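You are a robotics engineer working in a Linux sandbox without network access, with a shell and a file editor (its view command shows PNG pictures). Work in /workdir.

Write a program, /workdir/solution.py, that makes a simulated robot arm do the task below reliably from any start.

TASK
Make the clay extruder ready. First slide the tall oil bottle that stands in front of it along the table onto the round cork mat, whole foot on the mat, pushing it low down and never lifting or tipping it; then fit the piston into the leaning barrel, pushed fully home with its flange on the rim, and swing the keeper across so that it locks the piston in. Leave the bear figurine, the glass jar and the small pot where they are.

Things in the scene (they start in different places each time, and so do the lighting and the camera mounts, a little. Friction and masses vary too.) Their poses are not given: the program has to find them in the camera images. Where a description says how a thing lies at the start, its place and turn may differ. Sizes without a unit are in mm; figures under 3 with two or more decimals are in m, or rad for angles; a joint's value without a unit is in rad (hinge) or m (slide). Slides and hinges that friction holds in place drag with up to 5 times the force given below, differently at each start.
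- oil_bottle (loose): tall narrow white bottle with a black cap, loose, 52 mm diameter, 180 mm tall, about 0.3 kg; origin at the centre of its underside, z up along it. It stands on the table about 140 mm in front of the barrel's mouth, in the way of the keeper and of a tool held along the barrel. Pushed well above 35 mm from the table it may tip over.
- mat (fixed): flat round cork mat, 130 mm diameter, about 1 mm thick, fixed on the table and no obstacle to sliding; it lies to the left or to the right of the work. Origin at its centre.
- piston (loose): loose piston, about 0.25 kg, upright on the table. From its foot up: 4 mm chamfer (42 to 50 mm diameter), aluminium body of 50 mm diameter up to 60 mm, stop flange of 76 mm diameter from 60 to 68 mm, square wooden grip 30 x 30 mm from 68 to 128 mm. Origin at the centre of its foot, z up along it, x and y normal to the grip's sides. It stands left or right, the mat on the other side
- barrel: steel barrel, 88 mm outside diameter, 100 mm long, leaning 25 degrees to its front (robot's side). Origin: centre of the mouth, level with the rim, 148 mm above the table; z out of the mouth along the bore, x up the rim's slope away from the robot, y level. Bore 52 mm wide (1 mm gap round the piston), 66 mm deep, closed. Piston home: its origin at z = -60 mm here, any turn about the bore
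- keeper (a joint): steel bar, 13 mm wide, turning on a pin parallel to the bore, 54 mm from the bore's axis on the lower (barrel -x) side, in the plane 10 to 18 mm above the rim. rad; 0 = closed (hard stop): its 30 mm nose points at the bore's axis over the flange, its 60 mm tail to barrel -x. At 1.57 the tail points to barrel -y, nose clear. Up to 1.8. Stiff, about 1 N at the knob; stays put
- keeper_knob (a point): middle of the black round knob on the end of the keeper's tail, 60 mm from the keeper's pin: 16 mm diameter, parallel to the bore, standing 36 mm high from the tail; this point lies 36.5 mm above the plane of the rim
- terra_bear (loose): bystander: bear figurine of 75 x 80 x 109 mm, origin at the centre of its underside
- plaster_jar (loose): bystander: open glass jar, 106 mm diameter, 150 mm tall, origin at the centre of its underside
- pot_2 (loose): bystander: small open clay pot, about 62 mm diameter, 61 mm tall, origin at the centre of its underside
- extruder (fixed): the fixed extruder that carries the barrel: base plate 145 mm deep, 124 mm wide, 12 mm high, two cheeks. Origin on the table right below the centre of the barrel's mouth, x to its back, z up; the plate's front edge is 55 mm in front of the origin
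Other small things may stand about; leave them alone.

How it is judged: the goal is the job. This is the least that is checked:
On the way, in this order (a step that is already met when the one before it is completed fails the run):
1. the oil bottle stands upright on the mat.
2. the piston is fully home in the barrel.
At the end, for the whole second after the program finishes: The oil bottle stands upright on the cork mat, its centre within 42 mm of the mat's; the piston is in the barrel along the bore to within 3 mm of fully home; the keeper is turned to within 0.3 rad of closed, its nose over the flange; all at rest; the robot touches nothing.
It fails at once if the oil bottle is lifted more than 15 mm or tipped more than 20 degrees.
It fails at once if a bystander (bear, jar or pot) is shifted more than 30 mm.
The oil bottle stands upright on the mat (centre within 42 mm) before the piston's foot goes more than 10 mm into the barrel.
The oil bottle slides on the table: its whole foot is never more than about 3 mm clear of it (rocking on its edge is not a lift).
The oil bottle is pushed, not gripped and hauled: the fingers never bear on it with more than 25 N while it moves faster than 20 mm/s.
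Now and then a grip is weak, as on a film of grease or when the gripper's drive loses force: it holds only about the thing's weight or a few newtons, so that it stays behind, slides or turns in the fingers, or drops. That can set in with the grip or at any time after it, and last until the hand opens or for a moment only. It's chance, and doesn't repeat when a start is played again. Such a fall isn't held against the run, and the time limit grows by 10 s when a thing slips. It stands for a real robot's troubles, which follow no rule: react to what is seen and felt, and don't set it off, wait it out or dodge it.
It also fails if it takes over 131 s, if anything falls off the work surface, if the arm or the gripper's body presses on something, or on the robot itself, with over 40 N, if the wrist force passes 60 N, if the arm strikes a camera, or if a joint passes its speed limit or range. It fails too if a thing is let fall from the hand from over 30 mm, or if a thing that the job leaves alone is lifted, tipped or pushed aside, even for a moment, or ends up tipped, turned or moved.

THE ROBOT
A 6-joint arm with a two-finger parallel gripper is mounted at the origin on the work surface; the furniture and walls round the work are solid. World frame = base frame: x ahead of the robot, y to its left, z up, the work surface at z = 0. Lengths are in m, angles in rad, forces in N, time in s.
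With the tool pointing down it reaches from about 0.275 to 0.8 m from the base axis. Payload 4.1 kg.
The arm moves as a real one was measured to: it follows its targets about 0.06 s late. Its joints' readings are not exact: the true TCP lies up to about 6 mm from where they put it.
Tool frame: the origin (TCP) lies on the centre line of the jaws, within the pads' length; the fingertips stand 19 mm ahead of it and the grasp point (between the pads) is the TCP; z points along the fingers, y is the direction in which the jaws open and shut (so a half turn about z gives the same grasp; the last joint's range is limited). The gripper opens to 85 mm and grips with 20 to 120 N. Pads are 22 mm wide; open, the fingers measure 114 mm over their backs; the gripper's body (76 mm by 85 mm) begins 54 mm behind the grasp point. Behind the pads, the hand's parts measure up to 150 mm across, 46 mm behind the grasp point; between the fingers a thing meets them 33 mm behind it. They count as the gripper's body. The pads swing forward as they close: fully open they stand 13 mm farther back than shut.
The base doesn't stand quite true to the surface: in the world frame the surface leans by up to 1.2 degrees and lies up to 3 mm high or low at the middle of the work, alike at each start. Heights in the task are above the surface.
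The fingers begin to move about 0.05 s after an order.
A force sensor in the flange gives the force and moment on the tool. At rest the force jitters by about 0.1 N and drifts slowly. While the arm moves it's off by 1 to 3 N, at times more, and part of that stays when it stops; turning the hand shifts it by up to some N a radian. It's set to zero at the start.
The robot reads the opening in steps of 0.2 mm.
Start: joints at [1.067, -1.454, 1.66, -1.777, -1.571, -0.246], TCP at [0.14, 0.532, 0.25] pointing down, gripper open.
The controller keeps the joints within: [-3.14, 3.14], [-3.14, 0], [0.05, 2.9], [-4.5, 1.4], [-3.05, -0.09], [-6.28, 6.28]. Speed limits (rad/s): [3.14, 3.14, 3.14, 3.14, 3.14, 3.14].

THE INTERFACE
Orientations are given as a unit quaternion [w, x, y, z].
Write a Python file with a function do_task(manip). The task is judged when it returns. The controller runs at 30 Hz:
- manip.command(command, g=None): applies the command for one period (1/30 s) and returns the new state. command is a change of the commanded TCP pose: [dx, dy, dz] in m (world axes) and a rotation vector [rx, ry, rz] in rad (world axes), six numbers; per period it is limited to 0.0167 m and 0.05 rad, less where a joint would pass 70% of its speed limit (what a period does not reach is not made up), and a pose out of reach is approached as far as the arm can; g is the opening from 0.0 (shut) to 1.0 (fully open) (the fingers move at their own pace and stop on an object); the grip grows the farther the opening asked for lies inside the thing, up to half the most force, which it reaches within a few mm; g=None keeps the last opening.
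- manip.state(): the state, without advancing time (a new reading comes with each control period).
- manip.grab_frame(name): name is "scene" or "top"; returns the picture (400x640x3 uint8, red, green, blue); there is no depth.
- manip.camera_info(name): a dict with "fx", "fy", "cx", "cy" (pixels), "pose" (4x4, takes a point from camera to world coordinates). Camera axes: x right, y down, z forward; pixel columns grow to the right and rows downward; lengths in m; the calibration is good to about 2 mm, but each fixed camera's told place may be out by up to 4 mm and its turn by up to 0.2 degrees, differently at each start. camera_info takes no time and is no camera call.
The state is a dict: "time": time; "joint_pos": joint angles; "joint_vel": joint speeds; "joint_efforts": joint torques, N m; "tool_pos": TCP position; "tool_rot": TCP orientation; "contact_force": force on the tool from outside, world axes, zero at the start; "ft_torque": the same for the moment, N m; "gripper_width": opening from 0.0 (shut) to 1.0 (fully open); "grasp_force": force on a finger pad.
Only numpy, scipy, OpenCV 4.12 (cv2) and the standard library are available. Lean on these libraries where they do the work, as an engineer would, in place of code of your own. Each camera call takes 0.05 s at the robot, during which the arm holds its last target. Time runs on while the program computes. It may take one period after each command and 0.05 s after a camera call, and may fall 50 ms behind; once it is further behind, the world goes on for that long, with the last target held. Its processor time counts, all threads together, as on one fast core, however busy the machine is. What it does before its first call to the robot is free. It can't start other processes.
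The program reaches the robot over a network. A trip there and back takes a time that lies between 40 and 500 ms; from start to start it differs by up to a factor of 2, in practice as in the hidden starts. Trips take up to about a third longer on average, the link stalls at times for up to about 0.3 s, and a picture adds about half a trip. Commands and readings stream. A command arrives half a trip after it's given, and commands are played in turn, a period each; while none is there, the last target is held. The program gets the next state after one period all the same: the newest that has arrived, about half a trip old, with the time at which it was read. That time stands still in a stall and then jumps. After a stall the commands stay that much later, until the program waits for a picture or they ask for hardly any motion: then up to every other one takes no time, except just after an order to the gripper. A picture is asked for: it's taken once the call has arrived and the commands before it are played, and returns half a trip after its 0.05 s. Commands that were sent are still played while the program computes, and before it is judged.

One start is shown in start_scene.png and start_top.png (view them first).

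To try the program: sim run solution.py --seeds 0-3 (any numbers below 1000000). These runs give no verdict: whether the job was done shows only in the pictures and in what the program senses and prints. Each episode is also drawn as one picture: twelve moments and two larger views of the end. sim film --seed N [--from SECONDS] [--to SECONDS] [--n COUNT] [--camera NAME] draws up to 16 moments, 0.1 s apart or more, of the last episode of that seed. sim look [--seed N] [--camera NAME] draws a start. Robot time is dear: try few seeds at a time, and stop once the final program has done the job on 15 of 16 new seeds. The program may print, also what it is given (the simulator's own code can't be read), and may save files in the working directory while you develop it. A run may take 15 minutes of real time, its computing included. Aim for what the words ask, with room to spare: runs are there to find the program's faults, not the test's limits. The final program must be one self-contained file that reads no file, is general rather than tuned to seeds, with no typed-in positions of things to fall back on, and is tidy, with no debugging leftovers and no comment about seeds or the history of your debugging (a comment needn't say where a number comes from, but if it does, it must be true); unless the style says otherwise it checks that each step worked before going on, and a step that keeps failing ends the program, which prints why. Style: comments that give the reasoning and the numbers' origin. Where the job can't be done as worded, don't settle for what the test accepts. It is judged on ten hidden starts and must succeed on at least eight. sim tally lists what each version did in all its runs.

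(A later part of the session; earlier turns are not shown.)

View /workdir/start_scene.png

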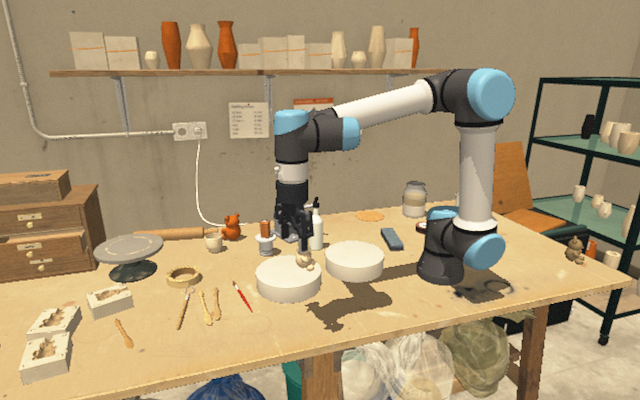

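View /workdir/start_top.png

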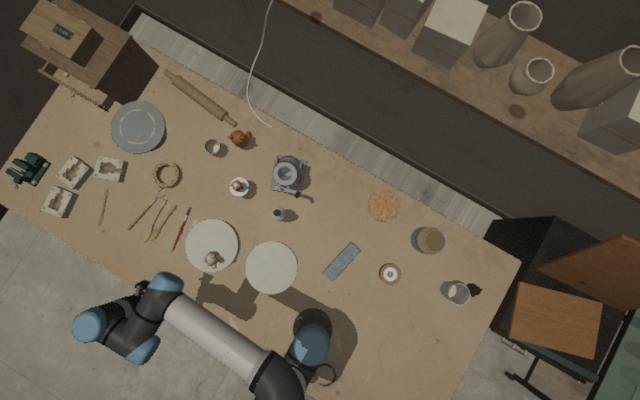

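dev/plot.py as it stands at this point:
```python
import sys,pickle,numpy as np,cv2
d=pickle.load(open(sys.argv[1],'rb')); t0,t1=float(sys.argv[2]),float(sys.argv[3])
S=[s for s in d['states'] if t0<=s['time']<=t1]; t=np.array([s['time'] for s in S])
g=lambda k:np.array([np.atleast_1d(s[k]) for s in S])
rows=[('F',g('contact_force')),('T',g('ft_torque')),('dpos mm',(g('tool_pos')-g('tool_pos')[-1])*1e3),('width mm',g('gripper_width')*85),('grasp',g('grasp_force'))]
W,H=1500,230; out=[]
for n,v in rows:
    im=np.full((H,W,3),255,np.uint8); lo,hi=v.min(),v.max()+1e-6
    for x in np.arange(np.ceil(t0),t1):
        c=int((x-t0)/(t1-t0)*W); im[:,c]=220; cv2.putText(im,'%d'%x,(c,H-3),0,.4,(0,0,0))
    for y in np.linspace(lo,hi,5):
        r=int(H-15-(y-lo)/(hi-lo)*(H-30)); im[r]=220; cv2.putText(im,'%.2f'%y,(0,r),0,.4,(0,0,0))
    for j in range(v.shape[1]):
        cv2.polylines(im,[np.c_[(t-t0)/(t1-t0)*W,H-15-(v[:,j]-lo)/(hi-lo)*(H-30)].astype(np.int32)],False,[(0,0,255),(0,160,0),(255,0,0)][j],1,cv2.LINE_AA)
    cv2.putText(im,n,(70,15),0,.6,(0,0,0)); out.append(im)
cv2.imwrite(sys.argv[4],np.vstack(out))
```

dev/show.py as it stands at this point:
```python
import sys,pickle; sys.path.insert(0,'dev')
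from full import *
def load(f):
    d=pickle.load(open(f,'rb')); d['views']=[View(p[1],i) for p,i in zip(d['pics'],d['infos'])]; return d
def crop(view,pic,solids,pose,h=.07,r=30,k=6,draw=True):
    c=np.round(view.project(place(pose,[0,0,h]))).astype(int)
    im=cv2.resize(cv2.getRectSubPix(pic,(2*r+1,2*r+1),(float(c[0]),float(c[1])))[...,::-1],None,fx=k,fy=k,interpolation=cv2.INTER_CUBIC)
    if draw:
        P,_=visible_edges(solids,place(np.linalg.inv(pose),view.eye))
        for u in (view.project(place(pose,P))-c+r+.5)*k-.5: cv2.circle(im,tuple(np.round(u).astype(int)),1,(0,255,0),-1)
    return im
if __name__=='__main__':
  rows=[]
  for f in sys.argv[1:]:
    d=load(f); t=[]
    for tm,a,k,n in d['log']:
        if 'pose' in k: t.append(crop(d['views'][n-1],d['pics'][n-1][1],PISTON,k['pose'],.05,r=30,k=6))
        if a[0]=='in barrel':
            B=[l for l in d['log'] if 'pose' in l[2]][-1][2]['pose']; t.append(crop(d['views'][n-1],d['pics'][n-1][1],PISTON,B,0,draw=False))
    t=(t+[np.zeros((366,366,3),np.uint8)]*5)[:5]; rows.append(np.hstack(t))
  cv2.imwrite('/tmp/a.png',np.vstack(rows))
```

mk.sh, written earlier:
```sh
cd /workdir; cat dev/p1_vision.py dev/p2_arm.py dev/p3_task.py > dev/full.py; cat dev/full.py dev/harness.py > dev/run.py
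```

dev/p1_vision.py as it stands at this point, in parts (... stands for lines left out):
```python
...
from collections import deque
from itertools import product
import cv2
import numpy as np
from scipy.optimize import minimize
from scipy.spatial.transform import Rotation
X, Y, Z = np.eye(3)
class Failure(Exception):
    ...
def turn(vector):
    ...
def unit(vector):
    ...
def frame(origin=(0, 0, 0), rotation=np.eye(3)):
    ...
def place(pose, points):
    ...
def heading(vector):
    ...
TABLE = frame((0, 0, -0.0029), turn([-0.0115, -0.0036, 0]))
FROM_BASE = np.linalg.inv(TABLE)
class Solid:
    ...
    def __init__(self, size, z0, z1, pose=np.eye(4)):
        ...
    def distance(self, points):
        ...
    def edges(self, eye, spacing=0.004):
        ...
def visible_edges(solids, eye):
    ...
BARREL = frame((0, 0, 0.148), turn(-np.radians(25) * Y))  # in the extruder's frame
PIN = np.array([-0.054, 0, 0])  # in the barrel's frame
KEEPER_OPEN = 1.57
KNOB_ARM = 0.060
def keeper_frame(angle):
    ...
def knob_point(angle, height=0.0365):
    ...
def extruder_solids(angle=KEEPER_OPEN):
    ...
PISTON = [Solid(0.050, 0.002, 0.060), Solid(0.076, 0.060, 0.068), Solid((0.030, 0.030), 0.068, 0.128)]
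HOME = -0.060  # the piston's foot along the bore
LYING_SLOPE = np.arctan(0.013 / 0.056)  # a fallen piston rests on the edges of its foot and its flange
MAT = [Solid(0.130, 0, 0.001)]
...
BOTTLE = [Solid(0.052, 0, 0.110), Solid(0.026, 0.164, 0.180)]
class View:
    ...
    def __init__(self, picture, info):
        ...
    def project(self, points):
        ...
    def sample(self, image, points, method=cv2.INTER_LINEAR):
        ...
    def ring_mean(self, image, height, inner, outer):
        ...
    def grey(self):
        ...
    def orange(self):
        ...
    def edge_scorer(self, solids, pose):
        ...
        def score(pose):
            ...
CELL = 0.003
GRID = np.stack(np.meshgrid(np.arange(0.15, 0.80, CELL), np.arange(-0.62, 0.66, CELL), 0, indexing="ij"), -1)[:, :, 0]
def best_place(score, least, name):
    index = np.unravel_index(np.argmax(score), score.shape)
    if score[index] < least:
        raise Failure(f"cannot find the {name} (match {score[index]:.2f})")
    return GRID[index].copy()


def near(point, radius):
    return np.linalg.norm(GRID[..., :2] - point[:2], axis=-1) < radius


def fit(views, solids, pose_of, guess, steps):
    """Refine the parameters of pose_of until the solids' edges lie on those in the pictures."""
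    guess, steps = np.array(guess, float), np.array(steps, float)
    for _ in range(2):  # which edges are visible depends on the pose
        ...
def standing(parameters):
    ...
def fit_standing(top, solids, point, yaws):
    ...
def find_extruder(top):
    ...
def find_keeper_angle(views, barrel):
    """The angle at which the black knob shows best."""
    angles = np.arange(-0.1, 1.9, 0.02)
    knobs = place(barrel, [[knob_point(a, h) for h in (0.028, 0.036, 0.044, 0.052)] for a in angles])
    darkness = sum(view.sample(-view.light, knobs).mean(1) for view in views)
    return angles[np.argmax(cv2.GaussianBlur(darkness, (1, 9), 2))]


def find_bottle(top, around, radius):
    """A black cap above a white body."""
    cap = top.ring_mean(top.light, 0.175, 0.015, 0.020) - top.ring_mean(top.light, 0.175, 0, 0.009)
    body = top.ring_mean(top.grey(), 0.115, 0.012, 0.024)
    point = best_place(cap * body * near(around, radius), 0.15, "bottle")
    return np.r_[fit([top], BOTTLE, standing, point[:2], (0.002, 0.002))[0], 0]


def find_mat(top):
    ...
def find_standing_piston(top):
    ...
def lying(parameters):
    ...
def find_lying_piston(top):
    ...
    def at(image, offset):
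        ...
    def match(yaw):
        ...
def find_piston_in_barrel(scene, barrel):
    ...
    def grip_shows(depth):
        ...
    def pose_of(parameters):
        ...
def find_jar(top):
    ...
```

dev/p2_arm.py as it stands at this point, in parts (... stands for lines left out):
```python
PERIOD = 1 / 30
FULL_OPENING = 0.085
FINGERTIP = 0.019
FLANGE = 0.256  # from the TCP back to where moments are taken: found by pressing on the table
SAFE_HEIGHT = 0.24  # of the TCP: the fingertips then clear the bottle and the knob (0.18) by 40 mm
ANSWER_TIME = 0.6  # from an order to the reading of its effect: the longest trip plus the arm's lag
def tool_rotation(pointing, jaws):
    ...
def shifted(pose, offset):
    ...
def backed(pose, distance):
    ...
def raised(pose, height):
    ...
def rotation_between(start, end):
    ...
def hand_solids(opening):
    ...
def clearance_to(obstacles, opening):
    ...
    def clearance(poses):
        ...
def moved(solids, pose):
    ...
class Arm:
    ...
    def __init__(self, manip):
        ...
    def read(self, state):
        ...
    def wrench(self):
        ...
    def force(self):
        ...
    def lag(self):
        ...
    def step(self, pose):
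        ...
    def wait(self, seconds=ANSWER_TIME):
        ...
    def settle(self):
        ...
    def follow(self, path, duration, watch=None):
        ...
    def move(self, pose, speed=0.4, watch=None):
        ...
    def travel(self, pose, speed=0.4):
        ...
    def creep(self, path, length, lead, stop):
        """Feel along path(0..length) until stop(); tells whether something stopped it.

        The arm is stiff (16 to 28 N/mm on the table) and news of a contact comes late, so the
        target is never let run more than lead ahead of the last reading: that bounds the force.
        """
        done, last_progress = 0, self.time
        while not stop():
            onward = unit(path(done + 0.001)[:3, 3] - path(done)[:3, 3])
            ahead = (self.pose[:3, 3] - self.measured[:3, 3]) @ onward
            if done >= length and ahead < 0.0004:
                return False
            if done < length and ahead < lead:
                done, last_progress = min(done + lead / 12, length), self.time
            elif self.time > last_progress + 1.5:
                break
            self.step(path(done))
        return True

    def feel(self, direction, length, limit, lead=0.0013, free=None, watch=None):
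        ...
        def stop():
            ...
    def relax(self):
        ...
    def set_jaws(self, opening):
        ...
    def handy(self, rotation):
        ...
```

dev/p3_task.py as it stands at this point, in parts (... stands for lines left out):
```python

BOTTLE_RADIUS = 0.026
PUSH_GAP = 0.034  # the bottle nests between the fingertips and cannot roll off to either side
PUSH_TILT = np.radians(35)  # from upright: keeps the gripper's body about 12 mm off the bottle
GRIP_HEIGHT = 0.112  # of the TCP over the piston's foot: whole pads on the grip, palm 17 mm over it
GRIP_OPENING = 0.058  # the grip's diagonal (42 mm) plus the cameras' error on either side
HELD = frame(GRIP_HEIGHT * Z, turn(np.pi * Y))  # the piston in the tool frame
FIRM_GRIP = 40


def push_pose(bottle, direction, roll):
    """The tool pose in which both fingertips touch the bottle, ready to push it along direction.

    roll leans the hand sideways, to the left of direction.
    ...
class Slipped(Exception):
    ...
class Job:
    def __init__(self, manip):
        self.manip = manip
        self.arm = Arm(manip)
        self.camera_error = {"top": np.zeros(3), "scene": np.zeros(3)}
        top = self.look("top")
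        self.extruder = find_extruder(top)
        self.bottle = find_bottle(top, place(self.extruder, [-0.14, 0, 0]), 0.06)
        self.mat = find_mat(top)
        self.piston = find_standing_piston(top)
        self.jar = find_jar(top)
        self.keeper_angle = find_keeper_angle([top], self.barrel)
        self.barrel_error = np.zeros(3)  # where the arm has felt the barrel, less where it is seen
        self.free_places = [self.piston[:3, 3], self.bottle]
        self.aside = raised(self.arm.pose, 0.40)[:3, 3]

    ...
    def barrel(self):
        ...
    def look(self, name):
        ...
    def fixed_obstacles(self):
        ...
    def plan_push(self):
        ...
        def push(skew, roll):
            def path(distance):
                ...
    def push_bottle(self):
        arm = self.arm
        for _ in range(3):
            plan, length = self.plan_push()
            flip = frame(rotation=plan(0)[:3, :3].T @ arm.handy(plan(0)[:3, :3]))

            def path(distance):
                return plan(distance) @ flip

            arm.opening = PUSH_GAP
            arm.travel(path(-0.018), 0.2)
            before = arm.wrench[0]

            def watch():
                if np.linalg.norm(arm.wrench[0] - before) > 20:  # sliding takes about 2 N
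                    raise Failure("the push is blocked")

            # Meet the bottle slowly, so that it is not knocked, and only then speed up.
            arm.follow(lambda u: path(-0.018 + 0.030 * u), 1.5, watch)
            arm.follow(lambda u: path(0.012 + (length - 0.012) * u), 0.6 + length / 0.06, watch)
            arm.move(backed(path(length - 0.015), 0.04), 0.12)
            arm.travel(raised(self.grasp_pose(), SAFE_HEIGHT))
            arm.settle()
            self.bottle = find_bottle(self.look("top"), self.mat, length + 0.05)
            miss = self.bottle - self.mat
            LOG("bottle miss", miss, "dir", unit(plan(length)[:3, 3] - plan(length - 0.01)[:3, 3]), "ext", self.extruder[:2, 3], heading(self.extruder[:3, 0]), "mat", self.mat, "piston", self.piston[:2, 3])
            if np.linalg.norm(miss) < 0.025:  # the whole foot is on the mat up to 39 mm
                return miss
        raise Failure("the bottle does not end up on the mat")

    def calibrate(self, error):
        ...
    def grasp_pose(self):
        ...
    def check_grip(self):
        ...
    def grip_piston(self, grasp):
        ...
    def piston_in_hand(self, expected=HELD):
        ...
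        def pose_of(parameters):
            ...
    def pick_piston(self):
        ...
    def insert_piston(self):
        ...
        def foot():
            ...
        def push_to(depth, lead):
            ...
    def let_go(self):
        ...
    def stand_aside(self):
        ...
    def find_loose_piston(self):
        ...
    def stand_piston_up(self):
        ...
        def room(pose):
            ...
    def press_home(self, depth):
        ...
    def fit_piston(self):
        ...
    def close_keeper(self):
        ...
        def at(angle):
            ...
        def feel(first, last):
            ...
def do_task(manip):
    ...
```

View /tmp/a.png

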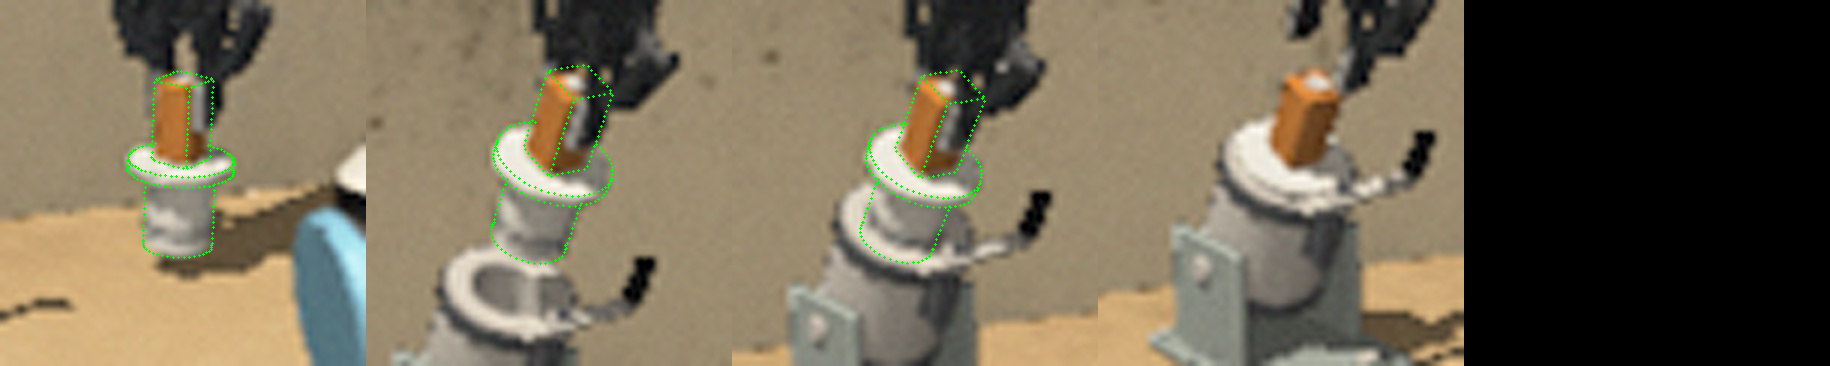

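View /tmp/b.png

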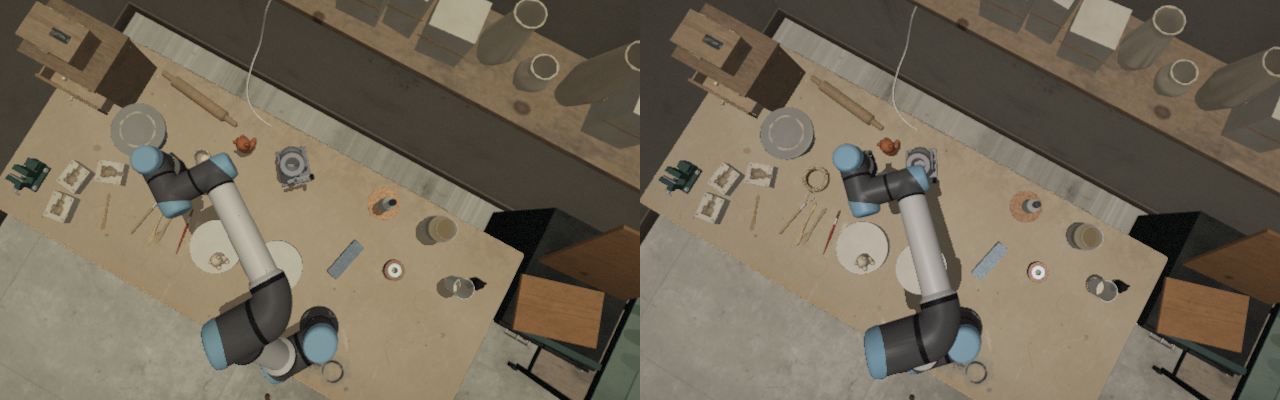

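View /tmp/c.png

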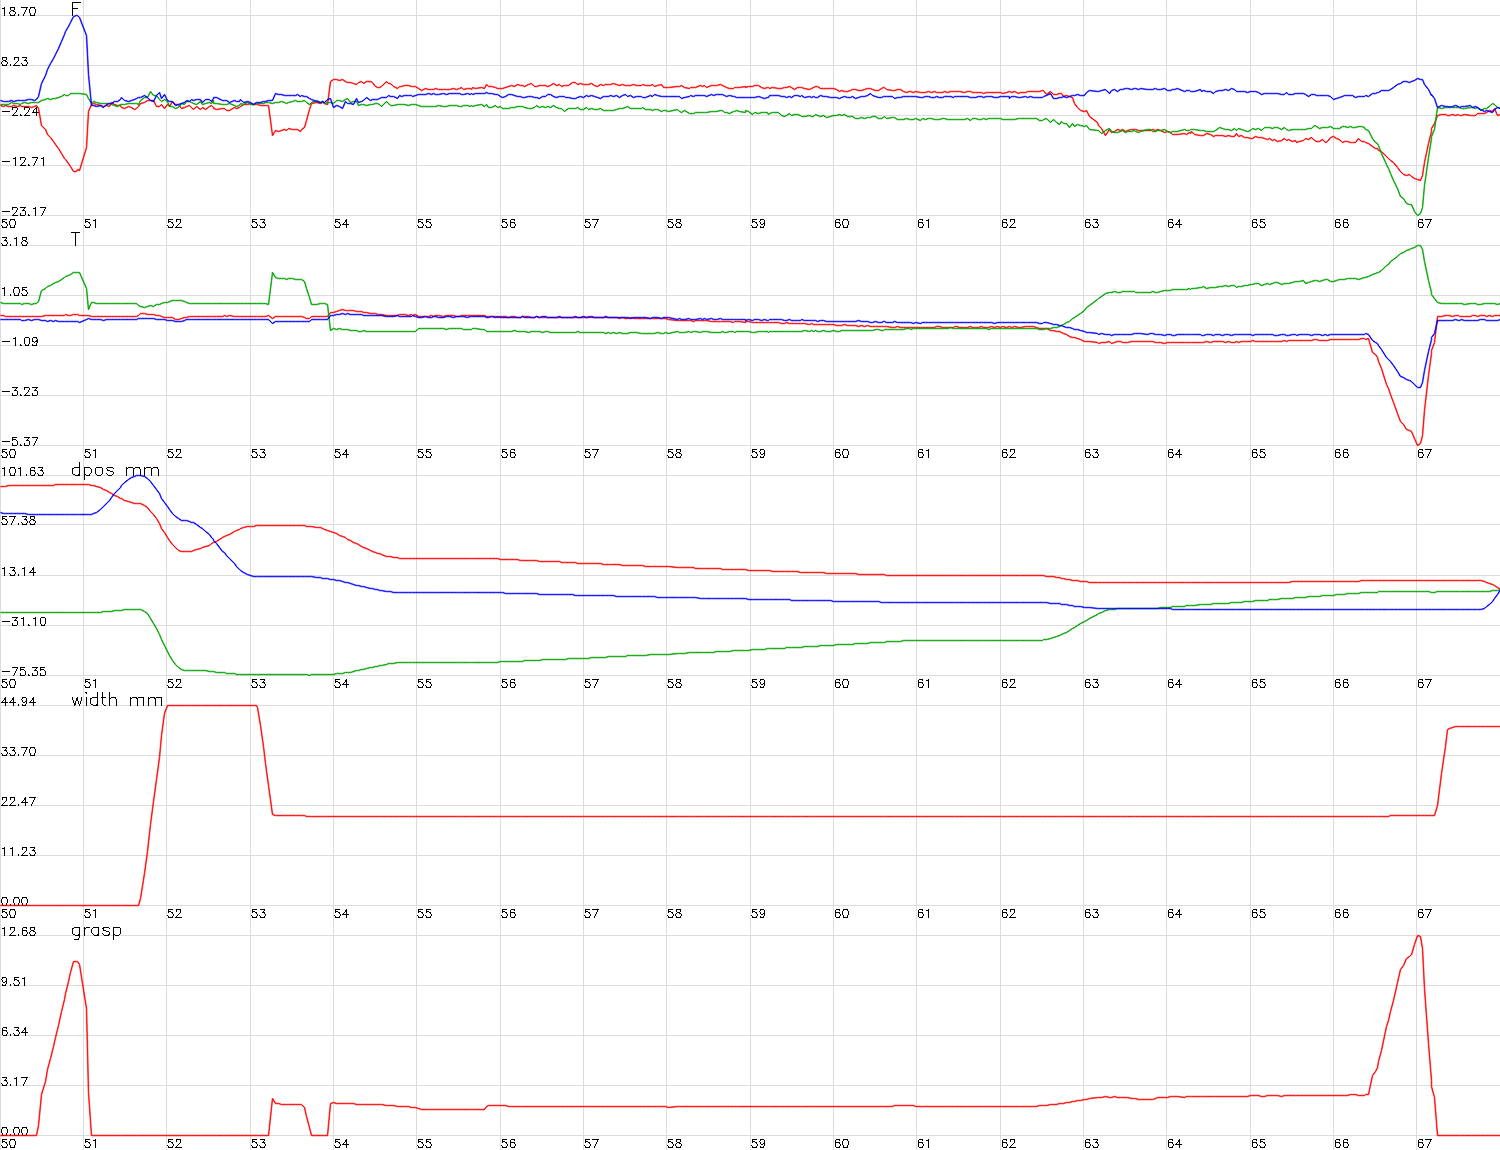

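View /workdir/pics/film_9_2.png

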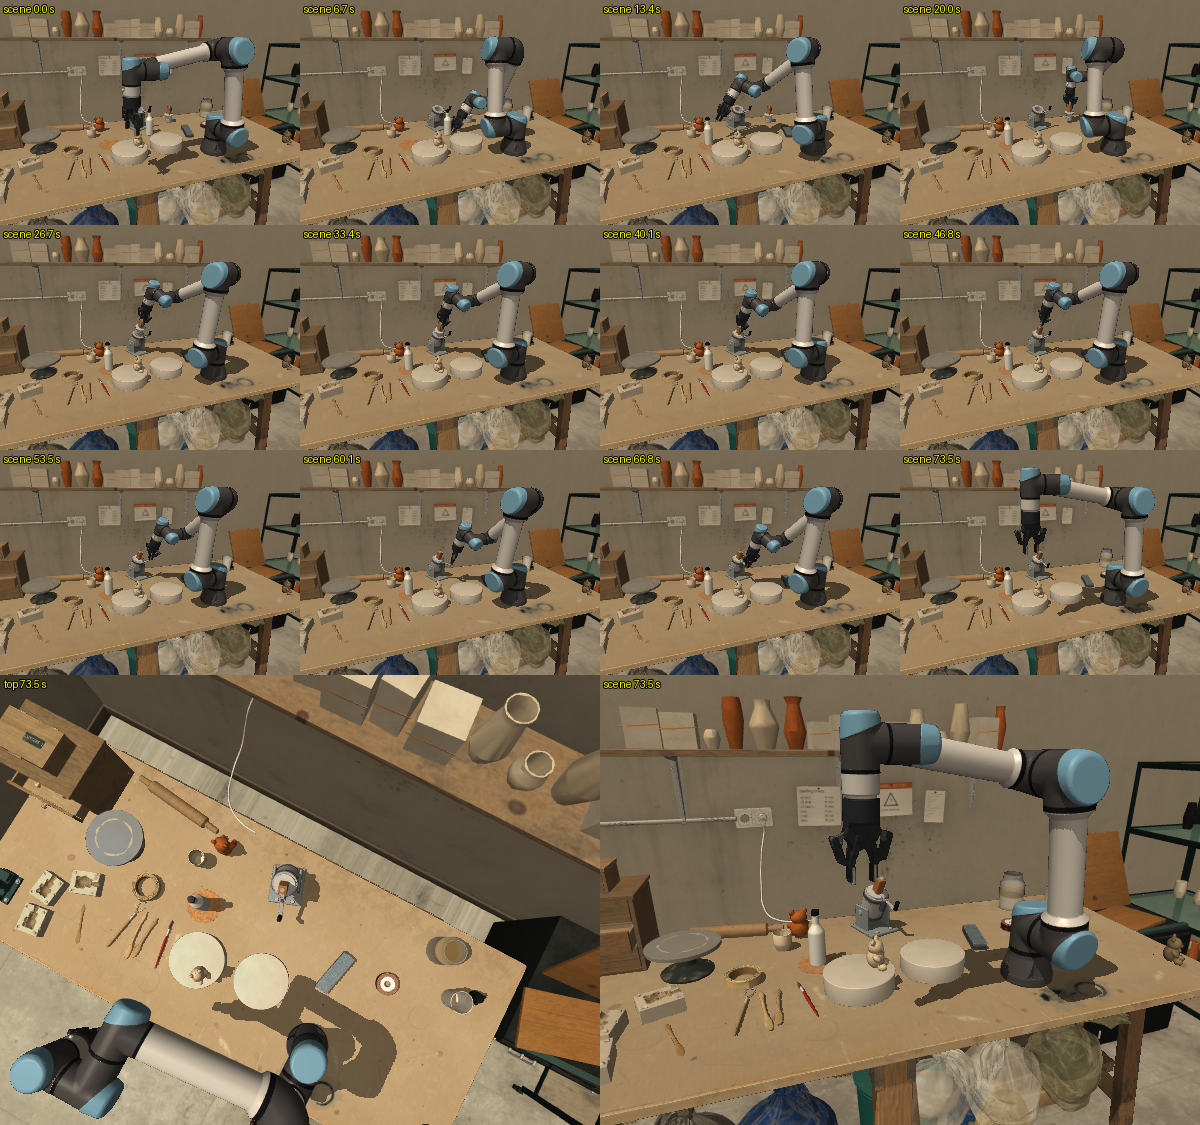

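```bash
cd /workdir; python3 - <<'E'
s=open('dev/p1_vision.py').read()
s=s.replace('''def near(point, radius):
    return np.linalg.norm(GRID[..., :2] - point[:2], axis=-1) < radius
''','''def near(start, end, radius):
    """The places of GRID within radius of the line from start to end."""
    offset, line = (GRID - start)[..., :2], (end - start)[:2]
    share = np.clip(offset @ line / (line @ line + 1e-12), 0, 1)
    return np.linalg.norm(offset - share[..., None] * line, axis=-1) < radius
''').replace("def find_bottle(top, around, radius):\n    \"\"\"A black cap above a white body.","def find_bottle(top, area):\n    \"\"\"A black cap above a white body.").replace("near(around, radius)","area")
open('dev/p1_vision.py','w').write(s)
s=open('dev/p2_arm.py').read()
a=s.index('        done, last_progress = 0');b=s.index('    def feel(')
s=s[:a]+'''        done, last_progress = 0, self.time
        while not stop():
            onward = unit(path(done + 0.001)[:3, 3] - path(done)[:3, 3])
            ahead = (self.pose[:3, 3] - self.measured[:3, 3]) @ onward
            if done >= length and (ahead < 0.0003 or self.time > last_progress + ANSWER_TIME):
                return False
            if done < length and ahead < lead:
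                done, last_progress = min(done + lead / 12, length), self.time
            elif self.time > last_progress + 1.5:
                break
            self.step(path(done))
        return True

'''+s[b:]
open('dev/p2_arm.py','w').write(s)
s=open('dev/p3_task.py').read()
s=s.replace("find_bottle(top, place(self.extruder, [-0.14, 0, 0]), 0.06)","find_bottle(top, near(*place(self.extruder, [[-0.13, 0, 0], [-0.15, 0, 0]]), 0.04))")
s=s.replace('''            self.bottle = find_bottle(self.look("top"), self.mat, length + 0.05)
''','''            top = self.look("top")
            try:
                self.bottle = find_bottle(top, near(self.mat, self.mat, 0.04))
            except Failure:  # it has got away from the fingers: look along the way
                self.stand_aside()
                self.bottle = find_bottle(self.look("top"), near(self.bottle, self.mat, 0.06))
''')
s=s.replace("FIRM_GRIP = 40","FIRM_GRIP = 48")
open('dev/p3_task.py','w').write(s)
E
sh dev/mk.sh; python3 dev/plot.py data/r_4973180783.pkl 18 44 /tmp/c.png; sim run dev/run.py --seeds 3-6
```

View /tmp/c.png

```text
seed 3: ran (73.68 s, 1.11 s of it while the program computed)
  peaks (forces smoothed over 0.04 s; joint_speed as a share of its limit): {'wrist_N': 30.53, 'joint_speed': 0.46}
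  printed:
    data/r_5109763412.pkl
    1.1 push plan 0.0306 0.0 -0.1396
    18.1 bottle miss [-0.0022 -0.0074  0.    ] dir [-0.0115 -0.9999  0.    ] ext [0.624  0.1535] 0.0501 mat [ 0.4715 -0.268   0.    ] piston [0.575  0.3025]
    18.8 scene shift [-0.0002  0.0006] 0.4967
    20.9 grip 0.0292 58.8092
    22.6 in hand slide,swing,shift [-0.0059  0.051   0.0019] 0.5635 58.7619
    25.9 in hand slide,swing,shift [-0.0051  0.0282  0.0007] 0.569 58.8293
    28.4 push to -0.012 True [-0.0004  0.0003  0.0023] [-6.0692  1.2115 11.8992]
    29.1 hop [-13.3561   1.7547  28.2554] [ 0.0227 -0.0073 -0.    ]
    35.2 push to -0.012 False [-0.0032  0.0009 -0.0115] [-0.2334  0.0931 -0.3725]
    35.9 in hand slide,swing,shift [0.0003 0.0707 0.0013] 0.5783 59.1166
    40.6 push to -0.051 False [-0.0032  0.0009 -0.0505] [-0.3597 -0.3565  0.3287]
    42.1 push to -0.067 True [-0.0026  0.001  -0.0537] [-2.1234  0.4741 10.9103]
    42.7 home False [-0.002   0.0011 -0.0539] [-5.5788  1.0486 20.5129] [-0.0022  0.0012  0.0532]
    44.7 in barrel [-0.0565  0.2617] 0.5291
    50.7 pressed True 0.0012
    53.4 knob 0.0201 [-4.0256 -1.7962  0.8878]
    61.5 k1 [ 1.5501 -4.1316  1.2611] False [ 0.0764 -5.4273  0.4279]
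    66.4 k2 [-1.7025 -4.9834 -0.8441] True [ -3.1723 -15.138   -0.4451] [-0.114   0.0045  0.0468]
    72.1 keeper -0.04
    q [-0.49 -1.79  1.17 -3.13 -2.21 -2.11] [ 1.07 -1.1   2.31 -1.4  -1.52  1.33]
seed 4: ran (77.88 s, 1.12 s of it while the program computed)
  peaks (forces smoothed over 0.04 s; joint_speed as a share of its limit): {'wrist_N': 24.94, 'joint_speed': 0.51}
  printed:
    data/r_5110653310.pkl
    1.2 push plan 0.0245 -0.1745 0.0
    18.4 bottle miss [-0.0002 -0.0029  0.    ] dir [0.2629 0.9648 0.    ] ext [ 0.5909 -0.008 ] -0.1827 mat [0.5489 0.3711 0.    ] piston [ 0.4727 -0.1855]
    19.2 scene shift [-0.0033  0.0005] 0.5168
    21.4 grip 0.0292 58.9493
    23.2 in hand slide,swing,shift [-0.0018 -0.0204 -0.0015] 0.5505 59.1352
    26.9 in hand slide,swing,shift [-0.0024  0.0325  0.0028] 0.5678 59.2268
    32.1 push to -0.012 True [ 0.0005 -0.0007 -0.0033] [-0.8914 -5.0859 10.1019]
    32.7 hop [-4.0592 -6.4141 21.0588] [ 0.0086  0.0265 -0.    ]
    38.6 push to -0.012 False [-0.0004 -0.003  -0.0115] [2.2784 0.0241 0.1613]
    39.3 in hand slide,swing,shift [0.0003 0.0309 0.0012] 0.5588 59.4473
    45.0 push to -0.051 False [-0.0001 -0.0031 -0.0509] [ 1.6107 -0.1373  0.3478]
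    48.9 push to -0.067 True [ 0.0003 -0.0031 -0.0594] [-0.7786 -0.75   11.0718]
    49.5 home True [ 0.001  -0.0029 -0.0596] [-3.5887 -0.1019 26.5039] [ 0.0021 -0.0015  0.0502]
    51.7 in barrel [-0.0574 -0.6216] 0.5638
    53.9 knob 0.0203 [-0.1002  0.0696 -1.0476]
    63.3 k1 [2.9505 1.0666 0.3289] False [ 0.3969 -0.2212  0.7254]
    69.8 k2 [-4.0614 -0.6554 -0.5421] True [-8.2127 -9.5175 -1.0889] [-0.1128  0.004   0.0472]
    76.3 keeper -0.02
    q [-0.76 -2.12  1.29 -2.81 -1.65 -1.95] [ 1.07 -1.06  2.41 -1.4  -0.97  1.33]
seed 5: ran (64.05 s, 1.07 s of it while the program computed)
  peaks (forces smoothed over 0.04 s; joint_speed as a share of its limit): {'wrist_N': 26.11, 'joint_speed': 0.54}
  printed:
    data/r_5110619944.pkl
    1.0 push plan 0.0313 -0.1745 0.0
    18.1 bottle miss [ 0.0024 -0.0036  0.    ] dir [0.1941 0.981  0.    ] ext [0.5764 0.0048] -0.1075 mat [0.5026 0.3884 0.    ] piston [ 0.4408 -0.191 ]
    18.6 scene shift [-0.0056  0.0003] 0.5455
    20.7 grip 0.0299 57.9082
    22.2 in hand slide,swing,shift [-0.0055  0.1015  0.0035] 0.655 58.3123
    25.6 in hand slide,swing,shift [-0.0065  0.0081  0.0041] 0.6224 58.3427
    28.8 push to -0.012 True [-0.0003  0.0002  0.0005] [-4.6774  1.847  11.0403]
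    29.4 hop [-9.1609  4.2548 23.8982] [ 0.0228 -0.015   0.    ]
    35.0 push to -0.012 False [-0.0028  0.0016 -0.0114] [ 0.838  -0.3314  0.0082]
    35.5 in hand slide,swing,shift [-0.0004  0.0462  0.0015] 0.6217 58.4882
    40.2 push to -0.051 False [-0.0026  0.0015 -0.0505] [ 2.1151 -0.8441  0.3665]
    41.9 push to -0.067 True [-0.0023  0.0015 -0.0548] [-1.3152 -1.0903 11.4746]
    42.5 home True [-0.0013  0.0016 -0.055 ] [-3.9409 -0.1257 27.3153] [0.0015 0.0043 0.0506]
    44.4 in barrel [-0.0613  0.3776] 0.5925
    46.4 knob 0.0201 [-2.7319 -0.1348 -0.6744]
    53.2 k1 [0.227  0.2936 0.3633] False [ 1.3581 -0.753   0.9791]
    56.8 k2 [ 1.7992 -2.1497  1.0666] True [  3.8272 -14.134   -0.0144] [-0.1149  0.0004  0.0521]
    62.5 keeper 0.02
    q [-0.78 -2.15  1.29 -2.83 -1.65 -2.67] [ 1.07 -1.1   2.44 -1.4  -0.97  1.33]
seed 6: ran (61.25 s, 1.08 s of it while the program computed)
  peaks (forces smoothed over 0.04 s; joint_speed as a share of its limit): {'wrist_N': 50.83, 'joint_speed': 0.37}
  printed:
    data/r_5110564968.pkl
    0.9 push plan 0.021 0.0 -0.1396
    17.6 bottle miss [-0.0005 -0.0059  0.    ] dir [ 0.1812 -0.9835  0.    ] ext [0.5657 0.0401] -0.0644 mat [ 0.4927 -0.2917  0.    ] piston [0.5303 0.3635]
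    18.2 scene shift [-0.      0.0023] 0.4947
    20.4 grip 0.0297 57.8237
    21.8 in hand slide,swing,shift [-0.0036  0.0371  0.0005] 0.5682 57.7287
    25.7 in hand slide,swing,shift [-0.0033  0.0253  0.0001] 0.5683 57.6443
    32.4 push to -0.012 False [-0.0004  0.     -0.0115] [-1.1136 -0.2501  0.3919]
    33.0 in hand slide,swing,shift [0.0005 0.0631 0.0017] 0.5535 57.7312
    37.3 push to -0.051 False [-0.0006  0.     -0.0506] [-2.1121 -0.3047  0.0306]
    39.2 push to -0.067 True [-0.0006  0.0001 -0.056 ] [-7.8942 -0.0382 11.9052]
    39.9 home True [-0.0004  0.     -0.0563] [-26.0998  -1.4141  44.7144] [-0.0008 -0.0001  0.0525]
    41.7 in barrel [-0.0623  0.2076] 0.529
    43.8 knob 0.02 [-2.8838  0.1679  1.6385]
    50.9 k1 [ 2.1748 -2.8982  1.7955] False [ 1.7137 -4.1744  2.7712]
    54.2 k2 [ 3.692  -5.3146  2.9476] True [  4.641  -15.8361   1.7483] [-0.1141 -0.0007  0.0509]
    59.7 keeper 0.02
    q [-0.57 -2.05  1.2  -3.27 -2.2  -2.38] [ 1.07 -1.11  2.46 -1.4  -1.45  1.33]
seed 3 drawn, picture: /workdir/pics/film_13_3.png
seed 4 drawn, picture: /workdir/pics/film_13_4.png
seed 5 drawn, picture: /workdir/pics/film_13_5.png
seed 6 drawn, picture: /workdir/pics/film_13_6.png
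4 run
```

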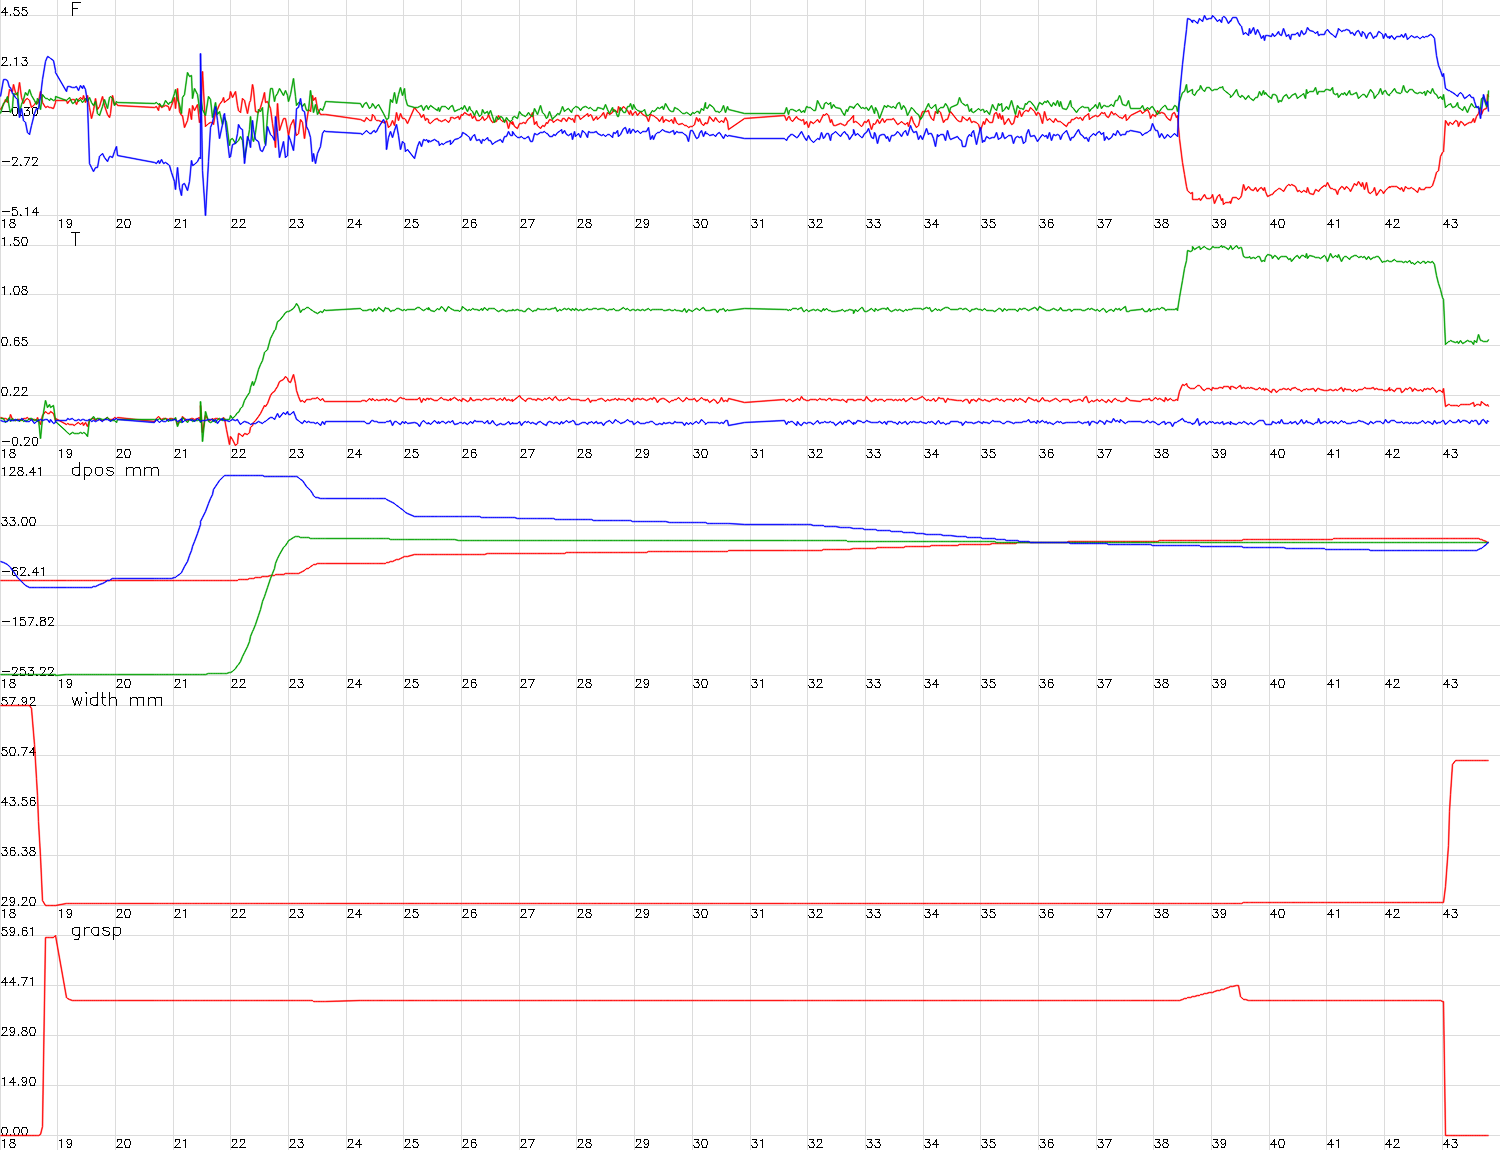

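```bash
cd /workdir; cat > dev/th.py <<'E'
from show import *
import glob
np.set_printoptions(precision=1,suppress=True,linewidth=170)
fs=['data/r_4973180783.pkl']+sorted(glob.glob('data/r_51*'))
rows=[]
for f in fs:
    d=load(f)
    miss=[l for l in d['log'] if l[1][0]=='bottle miss'][0][1][1]
    e=shifted(find_extruder(d['views'][0]),-miss); ka=find_keeper_angle([d['views'][0]],shifted(e,miss)@BARREL)
    hs=[l for l in d['log'] if 'pose' in l[2]]; n=hs[0][3]-1
    t=[crop(d['views'][n],d['pics'][2][1],extruder_solids(ka),e,.1,r=26,k=7)]
    for l in hs:
        n=l[3]-1; s=d['pics'][n][2]; tool=FROM_BASE@frame(s['tool_pos'],Rotation.from_quat(s['tool_rot'],scalar_first=True).as_matrix())
        t.append(crop(d['views'][n],d['pics'][n][1],PISTON,tool@HELD,.06,r=26,k=7))
    t.append(crop(d['views'][n+1],d['pics'][n+1][1],PISTON[1:],e@BARREL@frame(HOME*Z),.06,r=26,k=7))
    rows.append(np.hstack(t))
cv2.imwrite('/tmp/a.png',np.vstack(rows))
E
python3 dev/th.py
```

View /tmp/a.png

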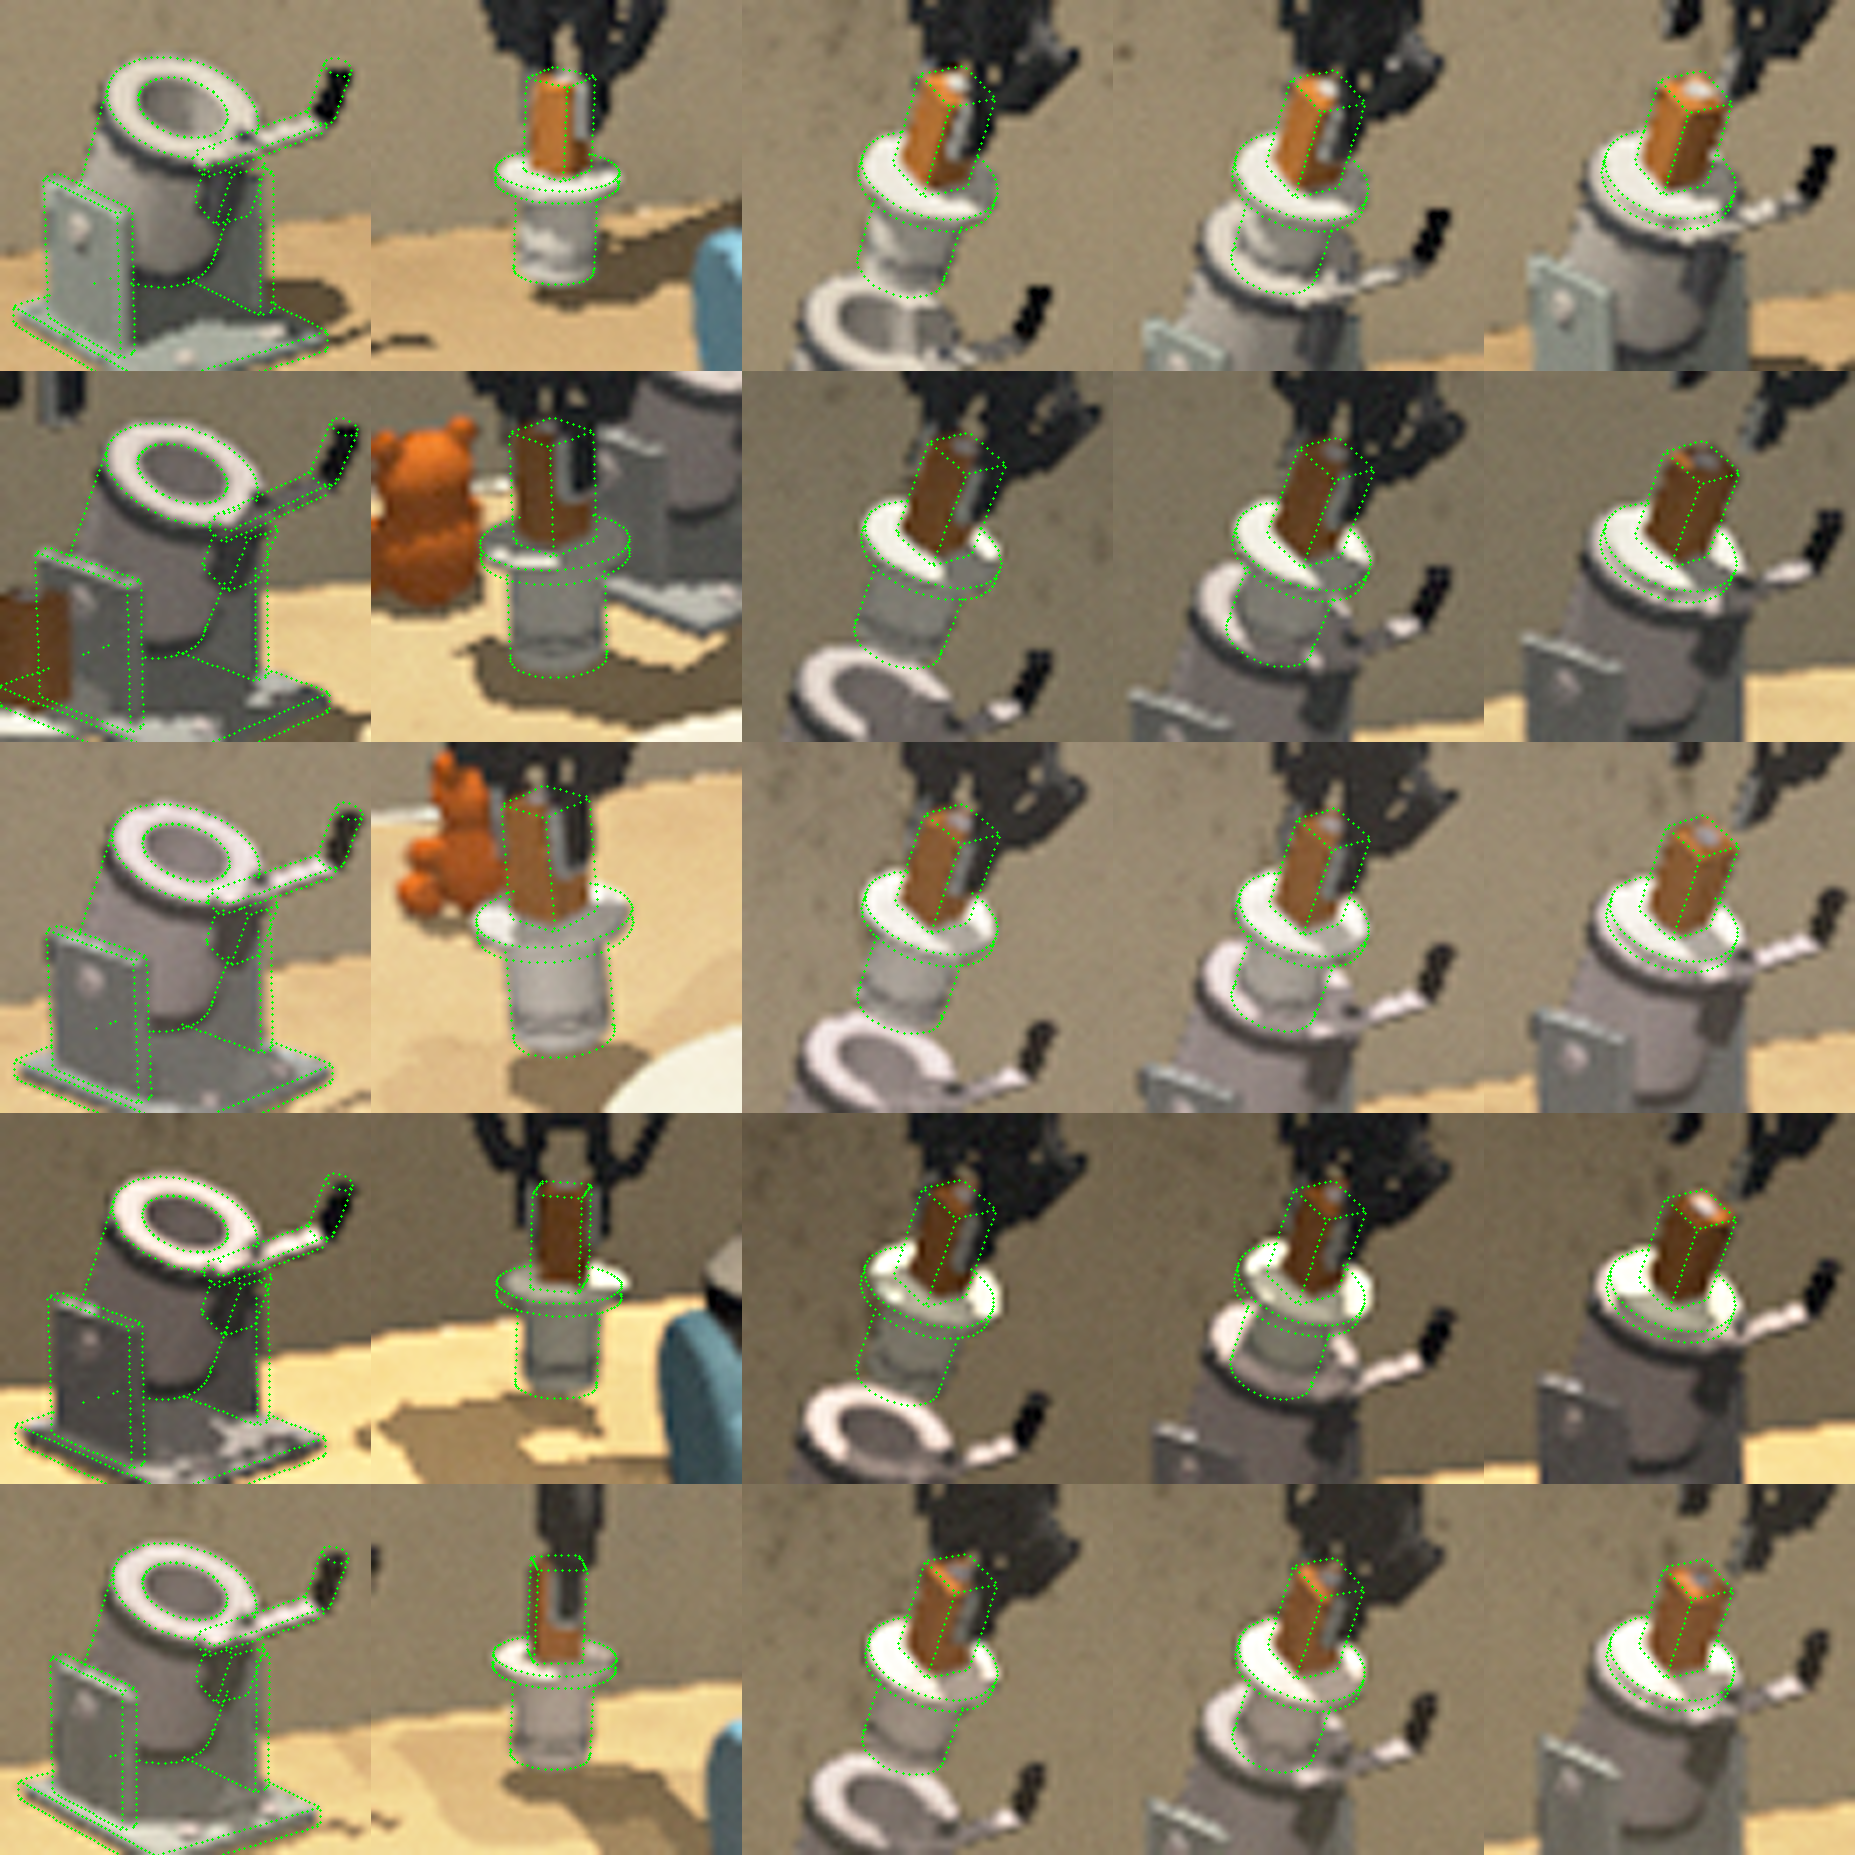

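```bash
cd /workdir; cat > dev/th2.py <<'E'
from show import *
import glob, full
np.set_printoptions(precision=1,suppress=True,linewidth=200)
fs=['data/r_4973180783.pkl']+sorted(glob.glob('data/r_51*'))
cases=[];cb=[]
for f in fs:
    d=load(f)
    miss=[l for l in d['log'] if l[1][0]=='bottle miss'][0][1][1]
    e=shifted(find_extruder(d['views'][0]),-miss)
    for l in [l for l in d['log'] if 'pose' in l[2]]:
        n=l[3]-1; s=d['pics'][n][2]; cases.append((d['views'][n],FROM_BASE@frame(s['tool_pos'],Rotation.from_quat(s['tool_rot'],scalar_first=True).as_matrix())))
    cb.append((d['views'][n+1],e@BARREL))
ov=full.visible_edges
def run(name,solids,keep):
    def ve(s,eye):
        P,T=ov(s,eye); k=keep(P); return P[k],T[k]
    full.visible_edges=ve
    R=[];R2=[]
    for scene,tool in cases:
        across = unit(np.cross(tool[:3, 3] - scene.eye, tool[:3, 2]))
        def pose_of(p): return shifted(tool @ frame(rotation=turn(p[1] * Y)) @ HELD @ frame(-p[0] * Z), p[2] * across)
        score = scene.edge_scorer(solids, tool @ HELD)
        trials = product(np.arange(-0.018, 0.034, 0.003), np.arange(-3, 4) * 0.06, np.arange(-2, 3) * 0.003)
        g = max(trials, key=lambda p: score(pose_of(p)) - 0.1 * abs(p[1]))
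        r=fit([scene], solids, pose_of, g, (0.002, 0.03, 0.002))[0]
        r2=fit([scene], solids, lambda p:pose_of((p[0],0,p[1])), r[::2], (0.001, 0.001))[0]
        R.append(np.r_[r*[1e3,100,1e3],r2*1e3])
    print(name); print(np.array(R).T)
    print('barrel',np.array([fit([sc],solids[1:],lambda p:B@frame(p[0]*Z),(HOME+.003,),(.003,))[0][0]-HOME for sc,B in cb])*1e3)
run('all',PISTON,lambda P:P[:,2]<1)
run('nogrip',PISTON,lambda P:P[:,2]<.092)
run('nogrip,no lower flange',PISTON,lambda P:(P[:,2]<.092)&((abs(P[:,2]-.060)>.001)))
run('no lower flange',PISTON,lambda P:((abs(P[:,2]-.060)>.001)))
E
python3 dev/th2.py
```

```text
all
[[ 0.7 -4.1 -3.4 -5.8 -4.9 -4.6 -3.4 -3.3 -2.6 -5.5 -6.3 -6.7 -1.7 -2.3 -0.7]
 [ 0.1  2.1  6.8  5.3  2.5  6.7  3.5  2.6  5.9  9.9  0.9  4.6 -2.1  3.7  9.2]
 [-2.3 -2.5 -2.8 -1.8 -0.5 -1.3 -0.4  0.  -1.2 -3.7 -4.1 -5.5  1.5 -2.8 -4.1]
 [ 0.8 -3.8 -2.6 -6.6 -4.8 -4.2 -3.4 -3.2 -2.5 -4.3 -6.4 -6.7 -2.  -2.3 -1.8]
 [-2.3 -1.6 -1.5 -0.8  0.  -0.1  0.4  0.4 -0.1 -2.9 -4.  -4.7  0.7 -1.8 -2.3]]
barrel [ 3.4  3.9  3.6 -0.3 -2.7]
nogrip
[[ 0.8 -3.4 -3.5 -5.9 -4.8 -4.6 -3.7 -3.4 -2.6 -6.5 -6.3 -6.8 -2.5 -1.9 -1.8]
 [-1.6 -1.8  7.   6.6  0.9  7.9  1.3  1.2  3.5 13.1 -1.3  4.6 -2.1 -1.5 -3.2]
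 [-1.6 -0.4 -2.7 -2.8  0.4 -1.6  0.8  0.5 -0.5 -4.7 -2.7 -5.7  1.4  0.4  1. ]
 [ 0.6 -3.7 -2.6 -6.7 -4.8 -4.2 -3.6 -3.1 -1.7 -6.7 -6.3 -6.4 -2.3 -2.1 -1.8]
 [-2.  -1.1 -1.   0.4  0.5  0.4  1.5  1.   0.5 -2.9 -3.1 -4.5  0.4 -0.2 -1.2]]
barrel [ 4.4  6.3 -2.1  3.9  2.1]
nogrip,no lower flange
[[ 1.8 -1.5 -0.8 -1.6 -2.1 -2.2 -3.1 -1.2 -0.2 -2.9 -4.6 -5.   0.5  0.1  1.5]
 [-2.7 -4.2  1.4 -2.9 -4.1  3.3 -0.  -1.5  2.1 -3.2 -2.7  2.4 -3.1 -4.   2.2]
 [-1.4  0.5 -1.1  2.   2.6 -0.5  1.8  1.5 -0.1 -2.4 -2.3 -4.8  2.   1.4 -0.7]
 [ 1.5 -2.6 -0.3 -1.9 -3.2 -1.5 -3.1 -1.6 -0.4 -3.  -4.8 -4.5  1.3 -0.9  2.3]
 [-2.2 -1.1 -0.8  0.5  0.7  0.7  1.8  0.9  0.4 -2.8 -3.2 -3.8 -0.2 -0.2  0.2]]
barrel [2.3 3.1 1.2 3.4 0.5]
no lower flange
[[ 1.8 -3.2 -2.2 -2.1 -4.  -2.9 -3.  -2.6 -1.5 -3.2 -5.2 -5.6  1.9 -1.5  0. ]
 [-0.4  1.8  5.1  1.1  1.6  5.2  3.3  2.6  4.3 -2.   1.4  4.  -2.4  2.6  8.2]
 [-2.1 -2.5 -2.8 -0.5 -0.3 -1.1 -0.5 -0.2 -1.  -2.7 -4.9 -5.4  1.3 -2.6 -4. ]
 [ 1.7 -3.3 -0.9 -2.1 -3.8 -2.3 -2.6 -2.2 -0.8 -3.2 -5.1 -5.5  1.7 -1.3 -0.6]
 [-2.5 -1.7 -1.4 -0.3  0.  -0.1  0.3  0.4  0.1 -2.8 -4.4 -4.7  0.6 -2.1 -2.5]]
barrel [ 2.3  3.5  2.6  3.  -0.8]
```

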